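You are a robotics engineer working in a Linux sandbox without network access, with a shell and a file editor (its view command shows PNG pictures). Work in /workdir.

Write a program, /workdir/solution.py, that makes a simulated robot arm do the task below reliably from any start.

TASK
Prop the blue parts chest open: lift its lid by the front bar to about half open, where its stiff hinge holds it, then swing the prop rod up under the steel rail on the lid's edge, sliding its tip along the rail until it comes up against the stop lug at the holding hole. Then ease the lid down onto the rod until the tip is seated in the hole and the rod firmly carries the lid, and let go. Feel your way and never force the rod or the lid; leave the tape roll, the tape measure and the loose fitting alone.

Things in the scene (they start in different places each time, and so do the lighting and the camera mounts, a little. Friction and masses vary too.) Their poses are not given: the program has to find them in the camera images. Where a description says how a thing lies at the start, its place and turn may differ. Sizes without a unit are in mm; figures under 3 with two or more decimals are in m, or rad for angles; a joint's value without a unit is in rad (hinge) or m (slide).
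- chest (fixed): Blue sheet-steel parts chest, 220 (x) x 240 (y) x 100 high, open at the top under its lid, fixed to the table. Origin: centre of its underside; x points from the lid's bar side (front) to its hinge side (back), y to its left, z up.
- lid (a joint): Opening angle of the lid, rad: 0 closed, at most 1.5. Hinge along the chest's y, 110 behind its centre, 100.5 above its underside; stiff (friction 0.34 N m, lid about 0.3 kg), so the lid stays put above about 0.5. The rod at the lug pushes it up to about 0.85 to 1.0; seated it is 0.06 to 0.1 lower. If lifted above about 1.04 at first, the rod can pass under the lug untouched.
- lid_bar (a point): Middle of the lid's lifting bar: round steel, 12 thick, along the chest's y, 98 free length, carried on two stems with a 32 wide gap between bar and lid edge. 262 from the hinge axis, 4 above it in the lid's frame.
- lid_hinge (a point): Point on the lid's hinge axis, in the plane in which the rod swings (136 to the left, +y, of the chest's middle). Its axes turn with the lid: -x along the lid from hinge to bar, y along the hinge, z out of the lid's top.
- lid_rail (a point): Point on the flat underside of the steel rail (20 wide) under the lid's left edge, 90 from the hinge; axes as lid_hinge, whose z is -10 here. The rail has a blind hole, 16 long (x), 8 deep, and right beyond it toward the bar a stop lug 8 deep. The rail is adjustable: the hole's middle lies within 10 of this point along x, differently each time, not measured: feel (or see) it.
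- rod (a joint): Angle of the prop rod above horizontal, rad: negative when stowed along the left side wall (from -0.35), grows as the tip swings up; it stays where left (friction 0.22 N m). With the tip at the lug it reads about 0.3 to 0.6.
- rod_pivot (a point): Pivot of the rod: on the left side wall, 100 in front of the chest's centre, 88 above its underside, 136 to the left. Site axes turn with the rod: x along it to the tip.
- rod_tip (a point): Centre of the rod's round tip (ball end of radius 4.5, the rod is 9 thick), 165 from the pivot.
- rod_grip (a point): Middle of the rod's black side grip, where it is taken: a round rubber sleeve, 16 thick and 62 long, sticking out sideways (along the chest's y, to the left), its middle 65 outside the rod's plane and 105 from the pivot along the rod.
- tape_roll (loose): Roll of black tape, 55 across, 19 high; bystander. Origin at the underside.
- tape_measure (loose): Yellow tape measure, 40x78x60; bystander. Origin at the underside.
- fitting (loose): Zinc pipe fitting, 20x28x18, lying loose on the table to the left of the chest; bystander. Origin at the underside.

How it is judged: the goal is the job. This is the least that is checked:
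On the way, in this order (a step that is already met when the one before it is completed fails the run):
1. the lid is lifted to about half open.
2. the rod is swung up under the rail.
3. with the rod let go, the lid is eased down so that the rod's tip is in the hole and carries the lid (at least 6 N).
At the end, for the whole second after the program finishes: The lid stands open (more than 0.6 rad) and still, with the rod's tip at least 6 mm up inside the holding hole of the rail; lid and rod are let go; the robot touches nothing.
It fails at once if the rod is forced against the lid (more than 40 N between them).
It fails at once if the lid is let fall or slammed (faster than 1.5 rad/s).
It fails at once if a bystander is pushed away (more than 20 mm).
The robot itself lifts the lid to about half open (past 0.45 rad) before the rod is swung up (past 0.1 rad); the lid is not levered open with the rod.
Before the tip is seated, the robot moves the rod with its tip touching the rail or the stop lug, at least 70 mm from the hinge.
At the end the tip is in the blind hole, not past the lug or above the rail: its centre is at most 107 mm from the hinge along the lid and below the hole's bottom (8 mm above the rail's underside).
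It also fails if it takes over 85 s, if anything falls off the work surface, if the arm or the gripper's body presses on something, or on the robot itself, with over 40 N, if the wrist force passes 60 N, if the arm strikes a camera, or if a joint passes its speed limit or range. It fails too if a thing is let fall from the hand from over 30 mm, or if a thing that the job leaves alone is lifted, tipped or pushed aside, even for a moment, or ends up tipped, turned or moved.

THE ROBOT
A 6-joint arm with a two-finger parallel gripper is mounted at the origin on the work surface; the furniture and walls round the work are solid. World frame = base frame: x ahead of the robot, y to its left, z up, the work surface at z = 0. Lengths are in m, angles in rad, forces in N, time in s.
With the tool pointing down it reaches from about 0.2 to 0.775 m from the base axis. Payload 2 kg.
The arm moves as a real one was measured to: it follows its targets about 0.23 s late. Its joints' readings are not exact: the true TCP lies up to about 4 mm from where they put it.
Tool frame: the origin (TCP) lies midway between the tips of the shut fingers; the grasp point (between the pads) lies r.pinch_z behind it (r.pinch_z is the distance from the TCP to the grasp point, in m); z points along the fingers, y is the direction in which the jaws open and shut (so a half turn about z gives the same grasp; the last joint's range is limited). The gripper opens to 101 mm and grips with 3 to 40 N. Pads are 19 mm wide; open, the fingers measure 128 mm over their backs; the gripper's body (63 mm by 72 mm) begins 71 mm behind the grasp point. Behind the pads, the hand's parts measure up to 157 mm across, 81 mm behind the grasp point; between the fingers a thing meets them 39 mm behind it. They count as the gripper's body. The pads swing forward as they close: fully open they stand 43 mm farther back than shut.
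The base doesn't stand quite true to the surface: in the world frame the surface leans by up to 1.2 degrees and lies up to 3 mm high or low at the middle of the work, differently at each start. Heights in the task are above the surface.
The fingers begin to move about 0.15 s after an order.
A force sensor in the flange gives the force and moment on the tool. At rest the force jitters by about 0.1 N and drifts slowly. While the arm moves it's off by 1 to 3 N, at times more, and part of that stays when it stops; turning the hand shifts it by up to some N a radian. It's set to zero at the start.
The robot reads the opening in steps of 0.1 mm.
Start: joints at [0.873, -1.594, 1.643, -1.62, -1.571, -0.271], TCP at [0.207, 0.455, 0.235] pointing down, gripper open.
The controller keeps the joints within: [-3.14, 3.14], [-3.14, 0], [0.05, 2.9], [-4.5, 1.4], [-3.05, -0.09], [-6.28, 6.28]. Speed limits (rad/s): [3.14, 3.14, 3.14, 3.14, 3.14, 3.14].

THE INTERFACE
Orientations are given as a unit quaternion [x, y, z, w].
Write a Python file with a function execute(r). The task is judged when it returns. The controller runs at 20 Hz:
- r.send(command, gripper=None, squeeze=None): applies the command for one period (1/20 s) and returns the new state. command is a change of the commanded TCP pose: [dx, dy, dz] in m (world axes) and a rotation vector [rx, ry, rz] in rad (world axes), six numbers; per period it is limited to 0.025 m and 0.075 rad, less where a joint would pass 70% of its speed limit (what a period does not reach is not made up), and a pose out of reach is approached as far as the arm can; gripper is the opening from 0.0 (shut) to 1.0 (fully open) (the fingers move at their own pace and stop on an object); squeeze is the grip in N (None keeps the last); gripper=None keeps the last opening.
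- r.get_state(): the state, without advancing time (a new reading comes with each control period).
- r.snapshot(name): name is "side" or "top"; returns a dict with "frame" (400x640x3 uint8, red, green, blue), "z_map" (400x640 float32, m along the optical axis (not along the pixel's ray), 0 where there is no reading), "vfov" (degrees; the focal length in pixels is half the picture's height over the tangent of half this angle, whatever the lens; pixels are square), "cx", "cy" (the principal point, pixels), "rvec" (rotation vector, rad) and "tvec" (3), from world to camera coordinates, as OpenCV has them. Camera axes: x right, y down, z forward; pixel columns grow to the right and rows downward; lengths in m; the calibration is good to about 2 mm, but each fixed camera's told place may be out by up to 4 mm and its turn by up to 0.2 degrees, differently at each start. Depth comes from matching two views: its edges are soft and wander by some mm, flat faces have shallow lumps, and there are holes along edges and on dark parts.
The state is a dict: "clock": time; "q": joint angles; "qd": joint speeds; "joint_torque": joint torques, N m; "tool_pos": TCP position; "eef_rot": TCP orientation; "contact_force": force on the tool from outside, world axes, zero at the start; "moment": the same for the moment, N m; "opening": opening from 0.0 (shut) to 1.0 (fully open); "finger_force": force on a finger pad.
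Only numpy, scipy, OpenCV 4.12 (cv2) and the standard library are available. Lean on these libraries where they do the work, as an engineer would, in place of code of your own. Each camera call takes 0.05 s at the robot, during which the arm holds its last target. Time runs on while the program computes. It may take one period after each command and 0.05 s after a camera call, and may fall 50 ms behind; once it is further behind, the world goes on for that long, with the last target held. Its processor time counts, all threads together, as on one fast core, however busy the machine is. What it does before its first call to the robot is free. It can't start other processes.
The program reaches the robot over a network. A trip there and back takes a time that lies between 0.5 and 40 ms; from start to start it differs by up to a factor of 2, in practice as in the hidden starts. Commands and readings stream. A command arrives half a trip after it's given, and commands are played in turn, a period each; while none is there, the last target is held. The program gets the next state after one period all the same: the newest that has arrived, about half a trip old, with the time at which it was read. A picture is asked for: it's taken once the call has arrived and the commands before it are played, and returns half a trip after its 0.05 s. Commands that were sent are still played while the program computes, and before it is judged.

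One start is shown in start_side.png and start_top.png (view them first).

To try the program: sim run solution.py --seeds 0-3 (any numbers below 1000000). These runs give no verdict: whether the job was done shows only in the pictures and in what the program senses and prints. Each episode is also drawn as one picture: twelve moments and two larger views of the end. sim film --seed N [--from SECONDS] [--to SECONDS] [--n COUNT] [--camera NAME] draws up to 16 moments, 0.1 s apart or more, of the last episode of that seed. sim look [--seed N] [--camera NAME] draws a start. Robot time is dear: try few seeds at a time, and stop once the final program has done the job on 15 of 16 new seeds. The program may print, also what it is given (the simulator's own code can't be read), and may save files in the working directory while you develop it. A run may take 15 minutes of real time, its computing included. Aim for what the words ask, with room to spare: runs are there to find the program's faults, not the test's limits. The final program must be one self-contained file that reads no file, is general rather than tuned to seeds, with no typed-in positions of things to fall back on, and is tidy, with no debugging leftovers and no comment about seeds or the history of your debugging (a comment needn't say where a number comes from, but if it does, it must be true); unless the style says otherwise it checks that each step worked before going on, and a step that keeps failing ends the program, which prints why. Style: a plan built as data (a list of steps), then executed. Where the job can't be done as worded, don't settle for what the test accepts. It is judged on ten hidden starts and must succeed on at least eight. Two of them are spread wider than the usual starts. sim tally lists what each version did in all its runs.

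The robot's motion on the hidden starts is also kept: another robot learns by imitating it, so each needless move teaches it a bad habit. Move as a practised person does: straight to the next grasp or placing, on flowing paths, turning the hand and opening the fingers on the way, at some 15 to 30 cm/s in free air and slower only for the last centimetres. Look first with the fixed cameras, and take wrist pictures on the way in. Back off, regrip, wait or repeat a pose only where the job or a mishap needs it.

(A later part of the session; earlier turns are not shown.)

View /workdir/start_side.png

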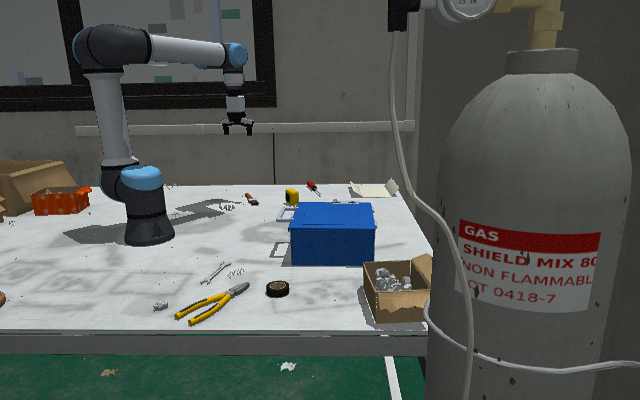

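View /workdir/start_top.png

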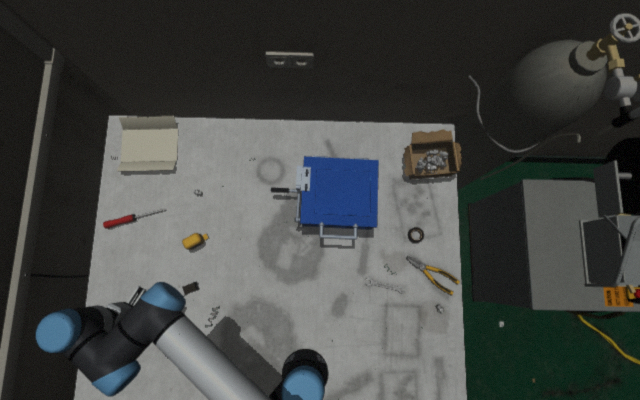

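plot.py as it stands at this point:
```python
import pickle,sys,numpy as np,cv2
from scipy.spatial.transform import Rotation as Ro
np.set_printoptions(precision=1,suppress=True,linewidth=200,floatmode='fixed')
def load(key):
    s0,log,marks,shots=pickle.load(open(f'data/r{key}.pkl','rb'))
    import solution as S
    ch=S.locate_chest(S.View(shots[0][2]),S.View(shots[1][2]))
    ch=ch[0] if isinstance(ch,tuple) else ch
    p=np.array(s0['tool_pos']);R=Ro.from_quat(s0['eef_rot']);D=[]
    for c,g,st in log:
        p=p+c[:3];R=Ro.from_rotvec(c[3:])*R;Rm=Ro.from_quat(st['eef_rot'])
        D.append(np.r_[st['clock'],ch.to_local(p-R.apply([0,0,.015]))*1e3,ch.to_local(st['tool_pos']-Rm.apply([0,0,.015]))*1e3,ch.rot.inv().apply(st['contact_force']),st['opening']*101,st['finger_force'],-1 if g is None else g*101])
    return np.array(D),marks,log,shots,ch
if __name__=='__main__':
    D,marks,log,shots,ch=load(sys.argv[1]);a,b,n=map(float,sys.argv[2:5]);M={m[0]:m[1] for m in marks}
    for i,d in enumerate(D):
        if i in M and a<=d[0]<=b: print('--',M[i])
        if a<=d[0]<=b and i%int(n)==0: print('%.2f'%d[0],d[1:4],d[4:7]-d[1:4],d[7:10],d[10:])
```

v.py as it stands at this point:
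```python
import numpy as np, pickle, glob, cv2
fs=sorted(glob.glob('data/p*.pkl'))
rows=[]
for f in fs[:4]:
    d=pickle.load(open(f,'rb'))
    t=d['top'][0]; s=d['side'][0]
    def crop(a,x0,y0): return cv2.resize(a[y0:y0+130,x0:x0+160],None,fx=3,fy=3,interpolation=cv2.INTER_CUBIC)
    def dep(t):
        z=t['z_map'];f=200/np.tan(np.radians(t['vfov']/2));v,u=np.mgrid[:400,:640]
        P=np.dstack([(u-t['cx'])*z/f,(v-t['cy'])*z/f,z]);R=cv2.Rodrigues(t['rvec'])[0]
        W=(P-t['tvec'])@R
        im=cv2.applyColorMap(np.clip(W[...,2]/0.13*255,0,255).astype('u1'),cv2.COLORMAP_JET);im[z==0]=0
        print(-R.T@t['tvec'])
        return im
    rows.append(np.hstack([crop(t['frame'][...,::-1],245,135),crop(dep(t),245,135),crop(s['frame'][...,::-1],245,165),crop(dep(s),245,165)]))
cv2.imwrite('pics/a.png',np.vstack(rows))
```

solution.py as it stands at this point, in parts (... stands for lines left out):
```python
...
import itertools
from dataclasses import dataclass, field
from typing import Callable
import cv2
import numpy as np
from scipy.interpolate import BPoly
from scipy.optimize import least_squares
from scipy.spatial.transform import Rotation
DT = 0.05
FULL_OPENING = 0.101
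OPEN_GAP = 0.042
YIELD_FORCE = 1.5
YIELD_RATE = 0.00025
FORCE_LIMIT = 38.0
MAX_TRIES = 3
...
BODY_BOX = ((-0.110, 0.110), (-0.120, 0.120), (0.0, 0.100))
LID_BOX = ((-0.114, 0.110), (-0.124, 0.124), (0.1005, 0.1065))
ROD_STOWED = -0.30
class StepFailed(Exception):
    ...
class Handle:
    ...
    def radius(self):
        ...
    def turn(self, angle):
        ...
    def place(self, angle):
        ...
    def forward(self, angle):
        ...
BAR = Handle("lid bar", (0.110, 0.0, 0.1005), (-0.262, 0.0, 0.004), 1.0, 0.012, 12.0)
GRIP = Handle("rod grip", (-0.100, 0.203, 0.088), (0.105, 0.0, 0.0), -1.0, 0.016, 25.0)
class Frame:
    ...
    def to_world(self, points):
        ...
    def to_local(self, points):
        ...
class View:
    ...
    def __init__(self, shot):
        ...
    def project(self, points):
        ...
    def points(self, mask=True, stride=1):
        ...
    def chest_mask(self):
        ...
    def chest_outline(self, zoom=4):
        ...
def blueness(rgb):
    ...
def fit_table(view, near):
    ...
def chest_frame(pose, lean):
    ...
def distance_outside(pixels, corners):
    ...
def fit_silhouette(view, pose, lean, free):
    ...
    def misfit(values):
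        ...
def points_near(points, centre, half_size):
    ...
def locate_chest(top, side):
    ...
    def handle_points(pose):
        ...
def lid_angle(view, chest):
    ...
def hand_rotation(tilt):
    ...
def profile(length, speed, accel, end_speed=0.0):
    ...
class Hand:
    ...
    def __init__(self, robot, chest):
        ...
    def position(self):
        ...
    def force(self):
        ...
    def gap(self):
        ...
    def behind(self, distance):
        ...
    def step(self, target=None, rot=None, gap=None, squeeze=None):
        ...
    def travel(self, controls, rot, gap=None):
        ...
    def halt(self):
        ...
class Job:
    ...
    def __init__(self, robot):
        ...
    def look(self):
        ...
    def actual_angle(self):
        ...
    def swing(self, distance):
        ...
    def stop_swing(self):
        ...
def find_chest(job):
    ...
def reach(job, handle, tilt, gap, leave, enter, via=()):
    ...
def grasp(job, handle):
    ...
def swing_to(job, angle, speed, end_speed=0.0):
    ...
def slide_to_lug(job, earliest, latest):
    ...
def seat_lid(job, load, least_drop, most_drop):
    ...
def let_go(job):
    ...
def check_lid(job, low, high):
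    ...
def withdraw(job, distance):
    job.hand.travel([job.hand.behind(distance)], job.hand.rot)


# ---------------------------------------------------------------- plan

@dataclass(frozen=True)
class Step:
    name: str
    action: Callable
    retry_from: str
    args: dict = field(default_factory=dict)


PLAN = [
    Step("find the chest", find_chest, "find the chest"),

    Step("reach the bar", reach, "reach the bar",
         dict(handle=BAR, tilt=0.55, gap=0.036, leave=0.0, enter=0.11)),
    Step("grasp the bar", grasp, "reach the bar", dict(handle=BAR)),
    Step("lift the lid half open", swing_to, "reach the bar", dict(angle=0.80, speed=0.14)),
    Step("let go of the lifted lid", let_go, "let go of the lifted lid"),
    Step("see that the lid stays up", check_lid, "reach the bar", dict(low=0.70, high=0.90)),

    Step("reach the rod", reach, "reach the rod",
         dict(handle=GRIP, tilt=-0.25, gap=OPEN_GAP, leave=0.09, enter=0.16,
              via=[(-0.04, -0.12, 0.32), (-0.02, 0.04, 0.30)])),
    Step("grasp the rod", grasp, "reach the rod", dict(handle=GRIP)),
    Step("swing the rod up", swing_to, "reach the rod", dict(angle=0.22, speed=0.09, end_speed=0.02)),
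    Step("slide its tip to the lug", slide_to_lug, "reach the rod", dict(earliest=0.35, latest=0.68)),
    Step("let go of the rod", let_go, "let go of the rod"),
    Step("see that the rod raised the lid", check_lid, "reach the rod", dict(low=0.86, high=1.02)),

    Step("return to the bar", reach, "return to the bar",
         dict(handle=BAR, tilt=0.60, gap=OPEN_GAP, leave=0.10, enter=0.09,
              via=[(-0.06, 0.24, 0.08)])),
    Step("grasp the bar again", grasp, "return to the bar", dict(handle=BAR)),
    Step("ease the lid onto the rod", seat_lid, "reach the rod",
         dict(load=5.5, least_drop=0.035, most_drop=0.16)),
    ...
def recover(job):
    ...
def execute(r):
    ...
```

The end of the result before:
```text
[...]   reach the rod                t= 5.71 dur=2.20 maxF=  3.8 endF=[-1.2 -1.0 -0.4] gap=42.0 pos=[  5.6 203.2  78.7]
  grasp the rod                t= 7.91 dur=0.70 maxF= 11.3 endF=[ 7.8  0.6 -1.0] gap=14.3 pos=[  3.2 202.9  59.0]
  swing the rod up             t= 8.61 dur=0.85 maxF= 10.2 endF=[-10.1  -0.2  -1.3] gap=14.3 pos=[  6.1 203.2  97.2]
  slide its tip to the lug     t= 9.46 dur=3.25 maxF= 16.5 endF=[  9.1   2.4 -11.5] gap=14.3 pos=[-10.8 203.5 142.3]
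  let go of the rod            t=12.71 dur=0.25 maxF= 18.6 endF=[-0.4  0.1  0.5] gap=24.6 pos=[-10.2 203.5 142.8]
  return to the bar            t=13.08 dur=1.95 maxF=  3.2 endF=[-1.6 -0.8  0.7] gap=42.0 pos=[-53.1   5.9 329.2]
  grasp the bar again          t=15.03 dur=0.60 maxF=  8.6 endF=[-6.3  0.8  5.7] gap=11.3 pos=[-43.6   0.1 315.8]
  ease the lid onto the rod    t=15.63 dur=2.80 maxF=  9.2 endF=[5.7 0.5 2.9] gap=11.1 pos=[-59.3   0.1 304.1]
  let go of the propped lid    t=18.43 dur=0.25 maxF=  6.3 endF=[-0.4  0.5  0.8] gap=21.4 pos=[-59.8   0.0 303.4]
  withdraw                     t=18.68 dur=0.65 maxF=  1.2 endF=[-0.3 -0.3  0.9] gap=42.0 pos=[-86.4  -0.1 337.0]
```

```bash
cd /workdir; cat > tr.py <<'E'
import sys,io,contextlib
from plot import *
import solution as S
W,H=620,230;rows=[]
for key in sys.argv[1:]:
    with contextlib.redirect_stdout(io.StringIO()): D,marks,log,shots,ch=load(key)
    M={m[1]:m[0] for m in marks};row=[]
    for a,b,h,lim,fl in(('grasp the bar','reach the rod',S.BAR,(-.05,.85),25),('grasp the rod','return to the bar',S.GRIP,(-.35,.65),25),('grasp the bar again','withdraw',S.BAR,(.78,.98),12.5)):
        im=np.full((H,W,3),255,'u1');row.append(im)
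        if a not in M: continue
        d=D[M[a]:M.get(b,len(D))];p=d[:,4:7]/1e3-h.axis
        ang=np.arctan2(p[:,2],-p[:,0])-.0153 if h is S.BAR else np.arctan2(p[:,2],p[:,0])
        fw=np.array([h.forward(x) for x in ang]);F=d[:,7:10]-D[M[a]+3:M[a]+6,7:10].mean(0);ft=-(F*fw).sum(1);fr=(F*np.array([h.forward(x-np.pi/2) for x in ang])).sum(1)
        X=lambda x:(x-lim[0])/(lim[1]-lim[0])*W;Y=lambda f:H/2-f/fl*H/2
        for f in np.arange(-20,21,5): cv2.line(im,(0,int(Y(f))),(W,int(Y(f))),(0,0,0) if f==0 else(210,)*3);cv2.putText(im,str(f),(0,int(Y(f))),0,.35,(0,0,0))
        for x in np.arange(-.4,1,.1 if fl>20 else .02): cv2.line(im,(int(X(x)),0),(int(X(x)),H),(210,)*3);cv2.putText(im,'%.2f'%x,(int(X(x)),H-3),0,.35,(0,0,0))
        for f,c in((F[:,1],(0,180,0)),(fr,(255,0,0)),(ft,(0,0,255))): cv2.polylines(im,[np.c_[X(ang),Y(f)].astype('i4')],False,c,1,cv2.LINE_AA)
        cv2.putText(im,key+' '+a,(30,12),0,.45,(0,0,0))
    rows.append(np.hstack(row))
cv2.imwrite('pics/a.png',np.vstack(rows))
E
python3 tr.py 487 8110 5326; python3 plot.py 5326 2.6 5.6 1;python3 plot.py 487 2.5 3.4 1; python3 plot.py 5326 7.9 9 1
```

View /workdir/pics/a.png

```text
top [ 0.6 -0.0  0.0  6.0] side [ 0.6 -0.0  0.0  6.1] lean [0.2 0.9] grip 60 [0.1 0.1 0.1] bar 76 [-0.2 -0.0  0.1]
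2.62 [-153.0   -0.0  106.2] [-10.5   3.4  15.5] [-0.1 -0.6  0.7] [36.0  0.0 36.0]
-- grasp the bar
2.67 [-153.0   -0.0  106.2] [-7.5  2.2 11.1] [-1.2 -0.0 -0.2] [36.0  0.0 -1.0]
2.73 [-153.0   -0.0  106.2] [-5.1  1.4  7.7] [ 0.5  1.0 -0.3] [36.0  0.0  0.0]
2.77 [-153.0   -0.0  106.2] [-3.5  0.9  5.2] [-0.4  1.1 -0.3] [36.0  0.0  0.0]
2.83 [-153.0   -0.0  106.2] [-2.3  0.6  3.4] [-1.1 -0.4 -0.1] [36.0  0.0  0.0]
2.88 [-153.0   -0.0  106.2] [-1.6  0.4  2.2] [-0.7  0.2  0.1] [32.0  0.0  0.0]
2.92 [-153.0   -0.0  106.2] [-1.0  0.3  1.5] [-0.8  0.6  0.2] [25.7  0.0  0.0]
2.98 [-153.0   -0.0  106.2] [-0.7  0.2  0.9] [-0.3  0.1  0.6] [19.4  0.0 -1.0]
3.02 [-153.0   -0.0  106.2] [-0.4  0.1  0.7] [11.3  0.1 -1.0] [13.2  4.8 -1.0]
3.08 [-153.0   -0.0  106.2] [0.4 0.1 1.2] [7.1 0.7 0.3] [11.5  6.0 -1.0]
3.12 [-152.2   -0.0  106.7] [-0.4  0.1  0.4] [7.0 0.9 0.2] [11.5  6.0 -1.0]
3.17 [-152.2   -0.0  106.7] [-0.4  0.1  0.3] [5.9 0.9 0.5] [11.5  6.0 -1.0]
3.23 [-152.2   -0.0  106.7] [-0.4  0.1  0.1] [3.4 0.7 0.5] [11.0 12.8 -1.0]
-- lift the lid half open
3.27 [-152.2    0.0  107.2] [-0.4  0.1 -0.4] [1.3 0.9 0.4] [11.0 12.9 -1.0]
3.33 [-152.2    0.0  108.4] [-0.4  0.1 -1.8] [0.4 0.7 1.0] [11.0 12.9 -1.0]
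3.38 [-152.1    0.0  110.6] [-0.4  0.1 -4.0] [ 0.8  0.7 -0.8] [11.0 12.7 -1.0]
3.42 [-152.0    0.0  113.7] [-0.5  0.1 -6.7] [ 1.9  0.5 -2.1] [11.0 12.6 -1.0]
3.48 [-151.8    0.0  117.6] [-0.7  0.1 -9.9] [ 1.0  0.7 -2.3] [11.0 12.6 -1.0]
3.52 [-151.5    0.0  122.4] [ -1.0   0.1 -13.4] [ 1.3  1.0 -2.4] [11.0 12.7 -1.0]
3.58 [-151.0    0.0  128.0] [ -1.3   0.1 -17.1] [ 0.2  1.6 -2.2] [11.0 12.7 -1.0]
3.62 [-150.3    0.0  134.5] [ -1.9   0.1 -21.0] [-1.6  0.1 -2.8] [11.0 12.8 -1.0]
3.67 [-149.3    0.0  141.5] [ -2.5   0.1 -24.6] [-4.2  0.0 -2.1] [11.0 12.9 -1.0]
3.73 [-148.2    0.0  148.4] [ -3.2   0.1 -27.5] [-7.3  1.0 -1.7] [11.0 13.1 -1.0]
3.77 [-147.0    0.0  155.2] [ -3.9   0.1 -29.6] [-10.9   3.0  -1.6] [11.0 13.3 -1.0]
3.83 [-145.6    0.1  162.1] [ -4.6   0.1 -31.0] [-12.1   2.7  -1.1] [11.0 13.5 -1.0]
3.88 [-144.0    0.1  168.9] [ -5.3   0.1 -32.0] [-14.1   3.3   0.2] [11.0 13.6 -1.0]
3.92 [-142.3    0.1  175.6] [ -6.0   0.0 -32.4] [-13.7   3.8   0.3] [11.0 13.6 -1.0]
3.98 [-140.4    0.2  182.3] [ -6.7   0.0 -32.6] [-12.9   3.7  -0.5] [11.0 13.5 -1.0]
4.03 [-138.3    0.2  189.0] [ -7.4   0.0 -32.5] [-10.0   2.6  -1.5] [11.0 13.4 -1.0]
4.08 [-136.0    0.2  195.6] [ -8.1   0.0 -32.2] [-6.8  2.5 -1.8] [11.0 13.2 -1.0]
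4.12 [-133.5    0.2  202.1] [ -8.8   0.0 -31.8] [-6.4  1.9 -1.2] [11.0 13.0 -1.0]
4.17 [-130.8    0.3  208.5] [ -9.5   0.0 -31.3] [-4.6  2.5 -2.1] [11.0 12.8 -1.0]
4.22 [-127.9    0.3  214.9] [-10.2   0.0 -30.8] [ 1.6  3.1 -3.6] [11.0 12.6 -1.0]
4.28 [-124.8    0.3  221.2] [-10.9   0.0 -30.3] [ 5.6  3.3 -4.2] [11.0 12.4 -1.0]
4.33 [-121.5    0.3  227.3] [-11.7   0.0 -29.7] [ 9.4  2.6 -6.6] [11.0 12.3 -1.0]
4.38 [-118.0    0.4  233.4] [-12.5  -0.0 -29.2] [ 9.4  2.2 -7.7] [11.0 12.2 -1.0]
4.42 [-114.3    0.4  239.4] [-13.3  -0.0 -28.6] [11.7  2.2 -9.6] [11.0 12.1 -1.0]
4.47 [-110.4    0.4  245.2] [-14.1  -0.0 -28.1] [12.9  3.5 -9.3] [11.0 12.1 -1.0]
4.53 [-106.4    0.5  250.9] [-14.9  -0.0 -27.6] [ 13.8   2.4 -10.5] [11.0 12.1 -1.0]
4.58 [-102.2    0.5  256.5] [-15.6  -0.0 -27.1] [ 16.0   3.4 -12.1] [11.0 12.0 -1.0]
4.62 [-97.8   0.5 262.0] [-16.5  -0.1 -26.6] [ 16.0   1.3 -12.1] [11.0 12.0 -1.0]
4.67 [-93.2   0.5 267.4] [-17.3  -0.1 -26.0] [ 15.6   2.3 -11.9] [11.0 12.0 -1.0]
4.72 [-88.5   0.6 272.6] [-18.0  -0.1 -25.5] [ 15.8   2.2 -12.8] [11.0 12.0 -1.0]
4.78 [-84.0   0.6 277.4] [-18.5  -0.1 -24.6] [ 15.7   2.5 -14.1] [11.0 12.0 -1.0]
4.83 [-80.0   0.6 281.4] [-18.3  -0.1 -23.1] [ 13.2   3.3 -13.9] [11.0 12.0 -1.0]
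4.88 [-76.5   0.6 284.8] [-17.5  -0.1 -21.0] [ 13.0   1.7 -12.5] [11.0 12.1 -1.0]
4.92 [-73.5   0.7 287.4] [-16.2  -0.1 -18.7] [  9.8   0.9 -13.0] [11.0 12.1 -1.0]
4.97 [-71.2   0.7 289.4] [-14.4  -0.1 -16.2] [  8.9   0.9 -13.4] [11.0 12.1 -1.0]
5.03 [-69.5   0.7 290.8] [-12.4  -0.1 -13.5] [  8.5   1.1 -12.0] [11.0 12.2 -1.0]
5.08 [-68.5   0.7 291.6] [-10.1  -0.1 -10.9] [  8.0   1.5 -11.5] [11.0 12.2 -1.0]
5.12 [-68.0   0.7 291.8] [-7.7 -0.1 -8.2] [  7.2   0.1 -10.4] [11.0 12.3 -1.0]
5.17 [-67.9   0.7 291.7] [-5.4 -0.1 -5.9] [ 6.0  0.7 -9.9] [11.0 12.3 -1.0]
5.22 [-67.8   0.7 291.6] [-3.7 -0.1 -4.1] [ 5.2  0.8 -9.2] [11.0 12.4 -1.0]
5.28 [-67.7   0.7 291.5] [-2.5 -0.1 -2.8] [ 4.9  0.7 -7.9] [11.0 12.4 -1.0]
-- let go of the lifted lid
5.33 [-67.7   0.7 291.5] [-1.6 -0.1 -2.0] [ 4.4  0.7 -7.9] [11.0 12.4 42.0]
5.38 [-67.7   0.7 291.5] [-1.0 -0.0 -1.4] [ 3.1  0.9 -7.6] [11.0 12.5 42.0]
5.42 [-67.7   0.7 291.5] [-0.6 -0.0 -1.1] [ 2.6  0.5 -6.7] [11.0 12.5 42.0]
5.47 [-67.7   0.7 291.5] [-0.4 -0.0 -0.8] [ 0.1 -0.1 -0.3] [15.1  0.0 42.0]
5.53 [-67.7   0.7 291.5] [-0.3 -0.0 -0.4] [-0.8 -0.0 -0.4] [21.3  0.0 42.0]
top [ 0.6 -0.0  0.0  6.0] side [ 0.6 -0.0  0.0  6.0] lean [-0.1  0.7] grip 62 [0.1 0.1 0.1] bar 76 [-0.2 -0.0  0.1]
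-- grasp the bar
2.52 [-153.0   -0.0  106.2] [-7.6  2.1 10.9] [-0.6 -0.7 -1.1] [36.0  0.0 -1.0]
2.57 [-153.0   -0.0  106.2] [-5.2  1.4  7.5] [ 0.0 -0.3 -0.3] [36.0  0.0  0.0]
2.62 [-153.0   -0.0  106.2] [-3.5  0.9  5.1] [-0.2 -0.1 -0.9] [36.0  0.0  0.0]
2.67 [-153.0   -0.0  106.2] [-2.4  0.6  3.3] [-0.4 -0.0 -0.8] [36.0  0.0  0.0]
2.72 [-153.0   -0.0  106.2] [-1.6  0.4  2.2] [-0.4  0.8 -1.3] [32.0  0.0  0.0]
2.77 [-153.0   -0.0  106.2] [-1.1  0.2  1.4] [-0.2  0.8 -1.1] [25.7  0.0  0.0]
2.82 [-153.0   -0.0  106.2] [-0.7  0.2  0.9] [-0.2 -0.1 -0.7] [19.4  0.0 -1.0]
2.87 [-153.0   -0.0  106.2] [-0.5  0.1  0.6] [-0.7 -0.3 -0.4] [13.0  0.0 -1.0]
2.92 [-153.0   -0.0  106.2] [-0.2  0.1  0.6] [-7.7 -0.1  6.5] [11.5  7.1 -1.0]
2.97 [-153.0   -0.0  106.2] [-0.1  0.1  0.5] [-7.6 -0.1  6.9] [11.5  7.0 -1.0]
3.02 [-153.0   -0.0  106.2] [-0.0  0.1  0.5] [-12.0  -1.0  10.4] [11.3 10.3 -1.0]
-- lift the lid half open
3.07 [-153.2   -0.0  106.7] [ 0.1  0.1 -0.0] [-11.5  -0.5   9.8] [11.3 10.3 -1.0]
3.12 [-153.3   -0.0  108.0] [ 0.2  0.1 -1.3] [-9.9 -0.5  8.7] [11.3 10.2 -1.0]
3.17 [-153.3   -0.0  110.1] [ 0.2  0.1 -3.5] [-8.1 -0.1  5.7] [11.3  9.8 -1.0]
3.22 [-153.3   -0.0  113.2] [ 0.1  0.1 -6.3] [ 0.4  0.3 -1.4] [11.1 10.4 -1.0]
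3.27 [-153.1   -0.0  117.1] [-0.2  0.1 -9.6] [ 3.8  1.2 -3.0] [11.1 10.6 -1.0]
3.32 [-152.7   -0.0  121.9] [ -0.5   0.1 -13.1] [ 4.4  0.3 -3.9] [11.1 10.7 -1.0]
3.37 [-152.2   -0.0  127.5] [ -0.9   0.1 -16.8] [ 3.2  0.0 -3.8] [11.1 10.7 -1.0]
top [ 0.6 -0.0  0.0  6.0] side [ 0.6 -0.0  0.0  6.1] lean [0.2 0.9] grip 60 [0.1 0.1 0.1] bar 76 [-0.2 -0.0  0.1]
-- grasp the rod
7.91 [  0.8 203.0  58.9] [ 3.4  0.1 14.1] [-0.8 -0.9 -0.3] [42.0  0.0 -1.0]
7.96 [  0.8 203.0  58.9] [2.4 0.1 9.7] [-0.4 -0.2 -0.1] [42.0  0.0  0.0]
8.01 [  0.8 203.0  58.9] [1.6 0.1 6.5] [0.1 0.2 0.3] [42.0  0.0  0.0]
8.06 [  0.8 203.0  58.9] [1.0 0.0 4.3] [-0.0  0.3  0.4] [42.0  0.0  0.0]
8.11 [  0.8 203.0  58.9] [0.7 0.0 2.9] [0.8 0.4 0.6] [38.0  0.0  0.0]
8.16 [  0.8 203.0  58.9] [0.5 0.0 1.9] [ 0.2  0.1 -0.1] [31.7  0.0  0.0]
8.21 [  0.8 203.0  58.9] [0.3 0.0 1.2] [-0.0  0.0 -0.5] [25.4  0.0 -1.0]
8.26 [  0.8 203.0  58.9] [0.4 0.0 0.8] [10.9  1.7 -2.4] [19.5  5.2 -1.0]
8.31 [  0.8 203.0  58.9] [1.2 0.0 0.7] [ 8.7  1.4 -1.6] [18.3  4.3 -1.0]
8.36 [  2.8 203.0  58.4] [-0.8  0.0  1.1] [ 8.5  1.2 -1.6] [18.1  4.3 -1.0]
8.41 [  2.8 203.0  58.4] [-0.7  0.0  1.0] [ 8.8  1.1 -1.1] [18.0  4.3 -1.0]
8.46 [  2.8 203.0  58.4] [-0.4 -0.0  0.9] [ 9.2  1.1 -1.6] [17.3  4.3 -1.0]
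8.51 [  2.8 203.0  58.4] [-0.0 -0.1  0.7] [ 8.7  0.6 -1.8] [16.5  4.3 -1.0]
8.56 [  2.8 203.0  58.4] [ 0.4 -0.1  0.6] [ 7.8  0.6 -1.0] [14.3 27.6 -1.0]
-- swing the rod up
8.61 [  3.0 203.0  58.8] [ 0.2 -0.1  0.1] [ 6.6  0.2 -0.6] [14.3 27.7 -1.0]
8.66 [  3.4 203.0  59.9] [-0.2 -0.1 -1.1] [5.5 0.2 0.0] [14.3 27.7 -1.0]
8.71 [  4.0 203.0  61.8] [-0.7 -0.1 -3.0] [ 4.4 -0.0 -0.8] [14.3 27.6 -1.0]
8.76 [  4.7 203.0  64.5] [-1.5 -0.0 -5.6] [ 3.5  0.8 -4.0] [14.3 27.2 -1.0]
8.81 [  5.6 203.0  68.0] [-2.1 -0.1 -8.7] [ 2.8  0.1 -2.9] [14.3 27.2 -1.0]
8.86 [  6.4 203.0  72.2] [ -2.6  -0.1 -11.8] [ 0.6  0.5 -2.5] [14.3 27.2 -1.0]
8.91 [  7.0 203.0  76.4] [ -2.8  -0.1 -14.4] [-1.0  0.6 -2.1] [14.3 27.2 -1.0]
8.96 [  7.4 203.0  80.7] [ -2.7  -0.0 -16.4] [-2.9  0.0 -2.3] [14.3 27.3 -1.0]
```

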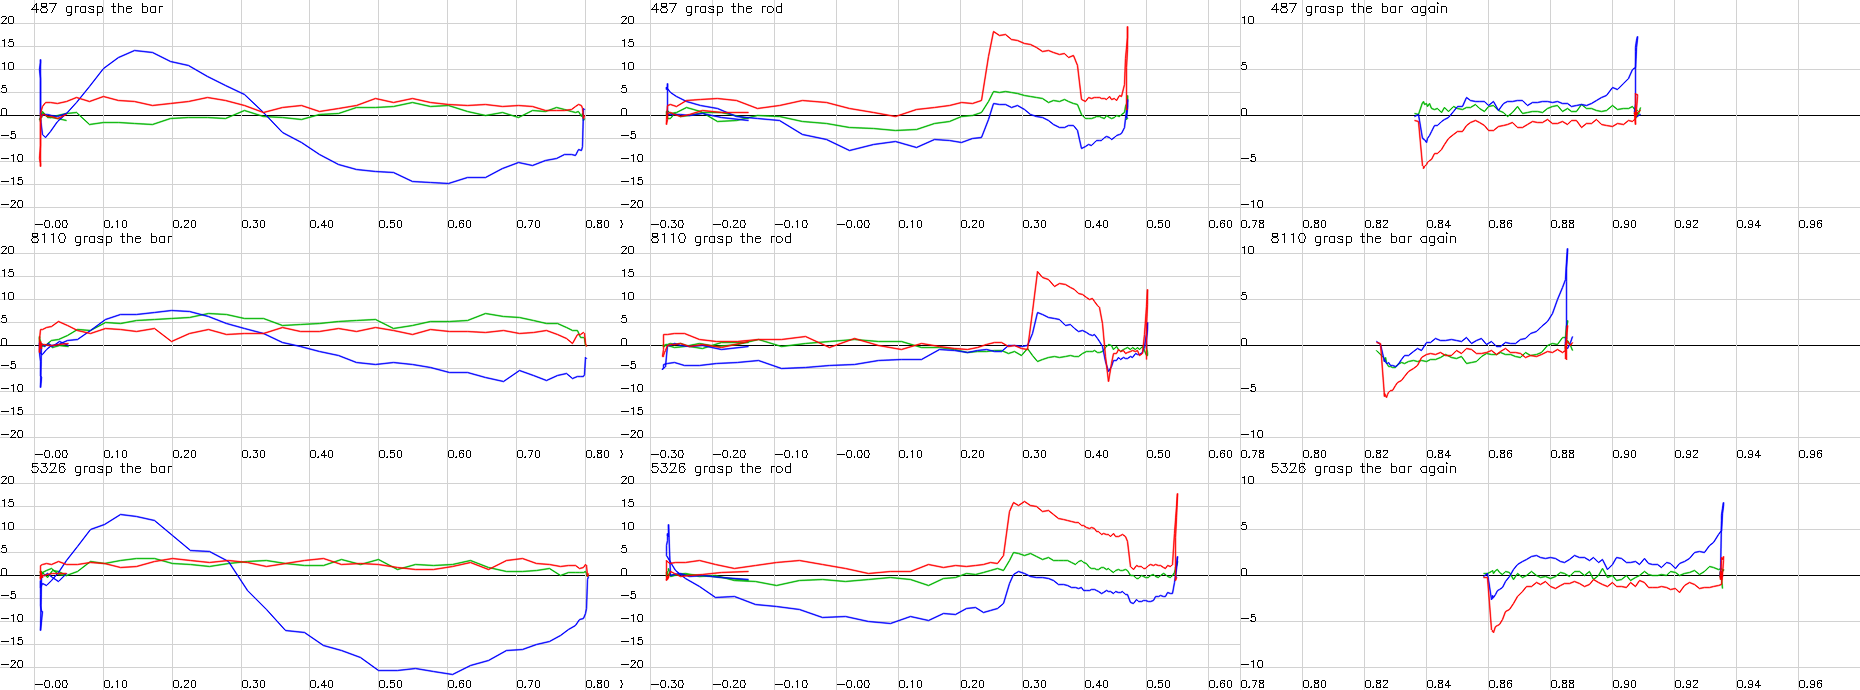

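```bash
cd /workdir; cat > lag.py <<'E'
import sys,io,contextlib
from plot import *
import solution as S
from scipy.optimize import least_squares
from scipy.signal import lfilter
np.set_printoptions(precision=3,floatmode='maxprec')
def fk(q):
    T=np.diag([-1.,-1,1,1])
    for t,d,a,al in zip(q,[.1625,0,0,.1333,.0997,.0996+.2336],[0,-.425,-.3922,0,0,0],[np.pi/2,0,0,np.pi/2,-np.pi/2,0]):
        c,s,ca,sa=np.cos(t),np.sin(t),np.cos(al),np.sin(al)
        T=T@np.array([[c,-s*ca,s*sa,a*c],[s,c*ca,-c*sa,a*s],[0,sa,ca,d],[0,0,0,1]])
    return T
if __name__=='__main__':
  for key in sys.argv[1:]:
    with contextlib.redirect_stdout(io.StringIO()): D,marks,log,shots,ch=load(key)
    M={m[1]:m[0] for m in marks}
    s0=pickle.load(open(f'data/r{key}.pkl','rb'))[0]
    T0=fk(s0['q']);off=Ro.from_matrix(T0[:3,:3]).inv()*Ro.from_quat(s0['eef_rot']);print(T0[:3,3]-s0['tool_pos'])
    p=np.array(s0['tool_pos']);R=Ro.from_quat(s0['eef_rot']);q=s0['q'];Q=[]
    n=M['grasp the bar']+5
    for c,g,st in log[:n]:
        p=p+c[:3];R=Ro.from_rotvec(c[3:])*R
        q=least_squares(lambda q:np.r_[fk(q)[:3,3]-p,(Ro.from_matrix(fk(q)[:3,:3])*off*R.inv()).as_rotvec()],q).x;Q.append(q)
    Q=np.array(Q);A=np.array([l[2]['q'] for l in log[:n]])
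    print('lag',(Q-A).sum(0)*.05/(Q[-1]-s0['q']), 'dq',Q[-1]-s0['q'])
    d=D[M['lift the lid half open']:M['reach the rod']]
    pol=lambda p:(np.arctan2(p[:,2]-100.5,110-p[:,0]),np.hypot(p[:,2]-100.5,110-p[:,0]))
    (ac,rc),(am,rm)=pol(d[:,1:4]),pol(d[:,4:7])
    fr=-d[:,7]*np.cos(am)+d[:,9]*np.sin(am)
    print(np.c_[am,rm-262,np.interp(am,ac,rc)-262,fr][::3].T.round(2))
E
python3 lag.py 487 8110 5326
```

```text
[ 0.    -0.001 -0.   ]
lag [0.225 0.226 0.226 0.228 0.274 0.226] dq [-1.068 -0.351  0.914 -1.107 -0.04  -1.212]
[[  0.02   0.02   0.04   0.08   0.14   0.21   0.29   0.38   0.46   0.54   0.62   0.69   0.76   0.79   0.81   0.81]
 [  1.12   1.26   1.32   1.08   0.75   0.65   0.77   0.94   1.03   1.02   0.88   0.67   0.49   0.35   0.34   0.78]
 [  1.24   1.26   1.51   1.61   1.63   1.76   2.2    2.71   3.01   3.02   2.74   2.35   1.92   1.57   1.39   1.28]
 [ 11.72  -0.43  -3.34   2.96  12.78  11.68   6.52  -3.98 -10.99 -12.74 -15.32 -12.   -10.47  -9.19  -8.18   0.7 ]]
[ 0.    -0.001 -0.   ]
lag [0.226 0.217 0.226 0.232 0.227 0.227] dq [-1.688 -0.251  0.783 -0.776  0.478 -2.367]
[[ 0.02  0.02  0.04  0.08  0.14  0.21  0.29  0.37  0.46  0.54  0.62  0.7   0.76  0.8   0.81  0.82]
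 [ 0.67  0.67  0.65  0.59  0.51  0.53  0.64  0.8   0.93  1.02  1.06  1.07  1.06  1.05  1.09  1.32]
 [ 0.45  0.45  0.47  0.55  0.67  0.84  1.15  1.52  1.83  2.01  2.07  2.05  1.98  1.85  1.76  1.7 ]
 [-2.16 -2.24 -0.58  0.89  6.24  7.27  4.55  0.55 -2.36 -3.73 -5.89 -7.65 -7.28 -6.96 -6.35 -2.47]]
[ 0.    -0.001 -0.   ]
lag [0.226 0.225 0.226 0.229 0.212 0.226] dq [-1.311 -0.415  0.956 -1.079  0.118 -1.463]
[[  0.02   0.02   0.04   0.08   0.14   0.22   0.3    0.38   0.46   0.54   0.62   0.7    0.76   0.8    0.81   0.82]
 [  0.64   0.61   0.52   0.24  -0.11  -0.24  -0.18  -0.11  -0.13  -0.29  -0.56  -0.89  -1.17  -1.38  -1.46  -1.15]
 [  0.29   0.29   0.31   0.37   0.49   0.76   1.31   1.8    2.02   1.85   1.44   0.88   0.33  -0.12  -0.39  -0.54]
 [ -1.3   -1.91  -0.29   7.12  14.01   9.49   3.76 -11.2  -15.68 -19.92 -20.97 -15.82 -13.69 -10.26  -7.67   0.26]]
```

```bash
cd /workdir; cat > s.py <<'E'
import numpy as np, solution as S
def sim(k,ki,kp,v,delta,acc=.3):
    s=S.profile(.21,v,acc);s=np.r_[s,[s[-1]]*8];vel=np.gradient(s)/.05
    u=np.zeros(len(s));y=0;yd=0;I=0;F=0;Fs=[]
    for i in range(len(s)):
        e=np.sign(F)*max(abs(F)-1.5,0);I+=ki*.05*e;u[i]=I+kp*e
        j=max(i-2,0);y+=.33*(u[j]-1.44*(vel[j]/.14)**2-y);yd+=.33*(delta*s[j]/.262-yd)
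        F=k*(yd-y);Fs.append(F)
    return np.abs(Fs).max()
for v in(.14,.11,.09):
  for ki,kp in((.25,0),(.15,0),(.25,.02),(.25,.04),(.35,.03),(.35,.05)):
    print(v,ki,kp,[[round(sim(k,ki,kp,v,d)) for d in(-4,0,4)] for k in(10,23,40)])
E
python3 s.py
```

```text
0.14 0.25 0 [[18, 11, 17], [24, 21, 30], [50, 46, 44]]
0.14 0.15 0 [[23, 12, 19], [32, 23, 34], [42, 35, 50]]
0.14 0.25 0.02 [[17, 10, 15], [24, 18, 25], [28, 25, 32]]
0.14 0.25 0.04 [[16, 10, 14], [22, 16, 22], [32, 22, 25]]
0.14 0.35 0.03 [[14, 10, 14], [19, 16, 22], [33, 27, 26]]
0.14 0.35 0.05 [[14, 9, 13], [19, 15, 19], [42, 21, 48]]
0.11 0.25 0 [[13, 7, 12], [19, 14, 21], [24, 22, 31]]
0.11 0.15 0 [[17, 8, 14], [23, 16, 24], [32, 24, 36]]
0.11 0.25 0.02 [[13, 7, 11], [17, 13, 18], [22, 19, 26]]
0.11 0.25 0.04 [[12, 7, 10], [17, 12, 16], [23, 17, 22]]
0.11 0.35 0.03 [[11, 7, 10], [15, 12, 17], [22, 17, 22]]
0.11 0.35 0.05 [[10, 6, 9], [14, 11, 15], [130, 137, 202]]
0.09 0.25 0 [[10, 5, 9], [14, 10, 16], [23, 17, 24]]
0.09 0.15 0 [[14, 5, 11], [18, 11, 18], [22, 17, 27]]
0.09 0.25 0.02 [[10, 5, 8], [13, 10, 14], [18, 14, 20]]
0.09 0.25 0.04 [[10, 5, 7], [13, 9, 13], [19, 13, 18]]
0.09 0.35 0.03 [[8, 5, 7], [11, 9, 13], [13, 13, 18]]
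0.09 0.35 0.05 [[8, 5, 7], [11, 9, 12], [145, 165, 272]]
```

```bash
cd /workdir; for s in $(seq 100 123); do sim look --seed $s --camera top; done | awk '{print $2}' > looks.txt; python3 - <<'E'
import cv2,numpy as np
L=[cv2.imread(f.strip()) for f in open('looks.txt')];print(L[0].shape)
h,w=L[0].shape[:2]
L=[cv2.resize(a,(640,400))[100:330,170:480] for a in L]
cv2.imwrite('pics/a.png',np.vstack([np.hstack(L[i:i+6]) for i in range(0,24,6)]))
E
cat > kin.py <<'E'
from lag import fk
from solution import *
import itertools,sys
np.set_printoptions(precision=2,suppress=True,linewidth=200)
q0=np.array([0.8727,-1.5939,1.6434,-1.6203,-1.5708,-0.2713]);T0=fk(q0);R0=Rotation.from_quat([.840817863,.541318134,0,0]);off=Rotation.from_matrix(T0[:3,:3]).inv()*R0
class Rb:
    pinch_z=.015
    def __init__(s): s.q=q0.copy();s.p=T0[:3,3].copy();s.R=R0;s.Q=[q0]
    def get_state(s): return dict(tool_pos=s.p,eef_rot=s.R.as_quat(),contact_force=np.zeros(3),opening=.14)
    def send(s,c,gripper=None,squeeze=None):
        s.p=s.p+c[:3];s.R=Rotation.from_rotvec(c[3:])*s.R;Rt=(s.R*off.inv()).as_matrix()
        def e(q): T=fk(q);E=T[:3,:3]@Rt.T;return np.r_[T[:3,3]-s.p,E[2,1]-E[1,2],E[0,2]-E[2,0],E[1,0]-E[0,1]]
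        for _ in range(2):
            f=e(s.q);J=np.array([(e(s.q+d)-f)/1e-6 for d in np.eye(6)*1e-6]).T;s.q=s.q-np.linalg.solve(J,f)
        s.Q.append(s.q);return s.get_state()
P={s.name:s for s in PLAN}
for x,y,yaw in itertools.product((.52,.56,.66),(-.25,0,.1),(-30,0,20,30)):
    r=Rb();j=Job(r);j.chest=Frame(np.array([x,y,0]),Rotation.from_rotvec([0,0,np.radians(yaw)]));j.hand=Hand(r,j.chest);out=[]
    def seg(f):
        n=len(r.Q);f();Q=np.array(r.Q[n-1:]);out.append(abs(np.diff(Q,axis=0)).max()/DT/3.14)
    seg(lambda:reach(j,**P['reach the bar'].args));qa=r.q;j.held=BAR;seg(lambda:swing_to(j,**P['lift the lid half open'].args))
    seg(lambda:reach(j,**P['reach the rod'].args));j.held=GRIP;seg(lambda:swing_to(j,.55,.09));j.angles[BAR]=.93
    seg(lambda:reach(j,**P['return to the bar'].args));seg(lambda:withdraw(j,.06))
    Q=np.array(r.Q);print(x,y,yaw,np.array(out),'qmin',Q.min(0),'qmax',Q.max(0))
E
OMP_NUM_THREADS=1 python3 kin.py
```

View /workdir/pics/a.png

```text
(400, 640, 3)
0.52 -0.25 -30 [0.43 0.35 0.28 0.39 0.28 0.16] qmin [-0.91 -2.49  0.86 -2.79 -1.75 -1.91] qmax [ 0.87 -1.02  2.62 -1.   -1.37 -0.27]
0.52 -0.25 0 [0.84 0.3  0.22 0.29 0.35 0.2 ] qmin [-1.46 -2.72  1.06 -2.68 -1.73 -3.  ] qmax [ 0.87 -1.24  2.45 -1.08 -1.03 -0.27]
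0.52 -0.25 20 [0.86 0.24 0.23 0.3  0.4  0.19] qmin [-1.44 -2.61  1.15 -2.23 -1.78 -3.39] qmax [ 0.87 -1.37  2.44 -1.17 -0.97 -0.27]
0.52 -0.25 30 [0.82 0.2  0.24 0.31 0.35 0.18] qmin [-1.39 -2.54  1.19 -2.09 -1.8  -3.53] qmax [ 0.87 -1.38  2.39 -1.22 -0.97 -0.27]
0.52 0 -30 [0.33 0.36 0.3  0.29 0.25 0.16] qmin [-0.26 -2.07  0.91 -2.65 -2.02 -1.32] qmax [ 0.87 -1.01  2.55 -1.05 -1.45 -0.27]
0.52 0 0 [0.69 0.3  0.23 0.38 0.36 0.19] qmin [-0.81 -2.7   1.1  -2.8  -1.71 -2.3 ] qmax [ 0.87 -1.17  2.7  -1.05 -1.18 -0.27]
0.52 0 20 [0.96 0.28 0.23 0.29 0.36 0.22] qmin [-1.16 -2.67  1.21 -2.69 -1.71 -3.07] qmax [ 0.87 -1.31  2.58 -1.09 -1.02 -0.27]
0.52 0 30 [0.94 0.26 0.23 0.24 0.42 0.22] qmin [-1.16 -2.58  1.25 -2.48 -1.74 -3.27] qmax [ 0.87 -1.39  2.54 -1.12 -0.99 -0.27]
0.52 0.1 -30 [0.35 0.31 0.34 0.25 0.22 0.16] qmin [-0.07 -1.89  0.82 -2.56 -2.08 -1.13] qmax [ 0.87 -0.95  2.4  -1.06 -1.42 -0.27]
0.52 0.1 0 [0.5  0.33 0.27 0.36 0.32 0.17] qmin [-0.18 -2.41  1.   -2.76 -1.84 -1.73] qmax [ 0.87 -1.09  2.68 -1.03 -1.48 -0.27]
0.52 0.1 20 [0.84 0.3  0.22 0.37 0.33 0.2 ] qmin [-0.79 -2.62  1.12 -2.8  -1.67 -2.65] qmax [ 0.87 -1.21  2.65 -1.06 -1.08 -0.27]
0.52 0.1 30 [0.9  0.29 0.22 0.31 0.35 0.22] qmin [-0.9  -2.55  1.18 -2.72 -1.71 -2.97] qmax [ 0.87 -1.29  2.58 -1.08 -1.03 -0.27]
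0.56 -0.25 -30 [0.34 0.39 0.32 0.4  0.25 0.15] qmin [-0.78 -2.33  0.66 -2.77 -1.75 -1.79] qmax [ 0.87 -0.93  2.54 -0.94 -1.44 -0.27]
0.56 -0.25 0 [0.63 0.32 0.22 0.33 0.32 0.18] qmin [-1.29 -2.58  0.92 -2.73 -1.72 -2.81] qmax [ 0.87 -1.15  2.42 -1.04 -1.05 -0.27]
0.56 -0.25 20 [0.72 0.26 0.23 0.28 0.38 0.18] qmin [-1.33 -2.51  1.02 -2.35 -1.78 -3.26] qmax [ 0.87 -1.27  2.38 -1.14 -0.98 -0.27]
0.56 -0.25 30 [0.72 0.22 0.23 0.29 0.35 0.17] qmin [-1.3  -2.45  1.06 -2.15 -1.8  -3.43] qmax [ 0.87 -1.29  2.35 -1.19 -0.97 -0.27]
0.56 0 -30 [0.32 0.37 0.34 0.31 0.22 0.15] qmin [-0.24 -1.98  0.72 -2.7  -2.01 -1.3 ] qmax [ 0.87 -0.92  2.48 -1.01 -1.45 -0.27]
0.56 0 0 [0.52 0.32 0.25 0.39 0.3  0.17] qmin [-0.63 -2.47  0.96 -2.81 -1.7  -2.12] qmax [ 0.87 -1.09  2.65 -1.02 -1.26 -0.27]
0.56 0 20 [0.74 0.3  0.22 0.33 0.34 0.2 ] qmin [-0.98 -2.51  1.09 -2.74 -1.71 -2.85] qmax [ 0.87 -1.23  2.53 -1.07 -1.04 -0.27]
0.56 0 30 [0.77 0.28 0.23 0.26 0.39 0.2 ] qmin [-1.01 -2.45  1.14 -2.58 -1.74 -3.1 ] qmax [ 0.87 -1.31  2.47 -1.1  -1.   -0.27]
0.56 0.1 -30 [0.34 0.32 0.38 0.27 0.21 0.16] qmin [-0.07 -1.81  0.6  -2.6  -2.07 -1.13] qmax [ 0.87 -0.86  2.33 -1.   -1.42 -0.27]
0.56 0.1 0 [0.44 0.37 0.29 0.38 0.28 0.16] qmin [-0.15 -2.26  0.84 -2.76 -1.81 -1.7 ] qmax [ 0.87 -1.    2.62 -1.   -1.49 -0.27]
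0.56 0.1 20 [0.68 0.32 0.23 0.38 0.29 0.19] qmin [-0.64 -2.43  1.   -2.81 -1.67 -2.48] qmax [ 0.87 -1.14  2.6  -1.03 -1.12 -0.27]
0.56 0.1 30 [0.76 0.3  0.22 0.33 0.33 0.2 ] qmin [-0.76 -2.4   1.06 -2.75 -1.71 -2.81] qmax [ 0.87 -1.21  2.52 -1.06 -1.05 -0.27]
0.66 -0.25 -30 [ 0.24  0.44 16.89  0.39  0.2   0.12] qmin [-0.58 -2.07 -1.75 -2.85 -1.77 -1.62] qmax [ 0.87  0.45  2.36  0.15 -1.51 -0.27]
0.66 -0.25 0 [0.43 0.41 0.37 0.39 0.26 0.15] qmin [-1.   -2.28  0.36 -2.76 -1.7  -2.49] qmax [ 0.87 -0.88  2.37 -0.82 -1.12 -0.27]
0.66 -0.25 20 [0.53 0.34 0.25 0.26 0.31 0.16] qmin [-1.1  -2.28  0.57 -2.53 -1.76 -3.  ] qmax [ 0.87 -0.98  2.28 -0.98 -1.   -0.27]
0.66 -0.25 30 [0.55 0.3  0.28 0.28 0.31 0.16] qmin [-1.1  -2.25  0.63 -2.32 -1.79 -3.21] qmax [ 0.87 -1.    2.24 -1.05 -0.97 -0.27]
0.66 0 -30 [  0.29   0.37 400.     0.36   0.18   0.13] qmin [ -0.21  -1.81 -62.62  -2.75  -1.99  -1.26] qmax [ 0.87 29.36  2.26 31.91 -1.45 -0.27]
0.66 0 0 [0.38 0.39 0.37 0.42 0.22 0.14] qmin [-0.42 -2.11  0.42 -2.78 -1.69 -1.93] qmax [ 0.87 -0.84  2.44 -0.84 -1.36 -0.27]
0.66 0 20 [0.52 0.36 0.26 0.38 0.28 0.16] qmin [-0.7  -2.19  0.68 -2.78 -1.7  -2.55] qmax [ 0.87 -1.02  2.37 -0.95 -1.1  -0.27]
0.66 0 30 [0.57 0.34 0.23 0.31 0.31 0.17] qmin [-0.77 -2.18  0.75 -2.68 -1.73 -2.82] qmax [ 0.87 -1.1   2.31 -1.   -1.04 -0.27]
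0.66 0.1 -30 [  0.29   0.33 153.78   0.36   0.21   0.14] qmin [ -0.06  -3.51 -12.58  -9.42  -2.05  -1.12] qmax [ 0.87  5.78 11.57  5.43 -1.41 -0.27]
0.66 0.1 0 [0.35 0.41 7.18 0.41 0.21 0.13] qmin [-0.1  -1.98 -0.29 -2.84 -1.77 -1.66] qmax [ 0.87 -0.52  2.41 -0.52 -1.52 -0.27]
0.66 0.1 20 [0.5  0.39 0.31 0.41 0.25 0.15] qmin [-0.44 -2.1   0.54 -2.8  -1.67 -2.28] qmax [ 0.87 -0.93  2.4  -0.89 -1.19 -0.27]
0.66 0.1 30 [0.56 0.37 0.27 0.37 0.28 0.16] qmin [-0.55 -2.11  0.65 -2.77 -1.7  -2.57] qmax [ 0.87 -1.02  2.33 -0.94 -1.09 -0.27]
```

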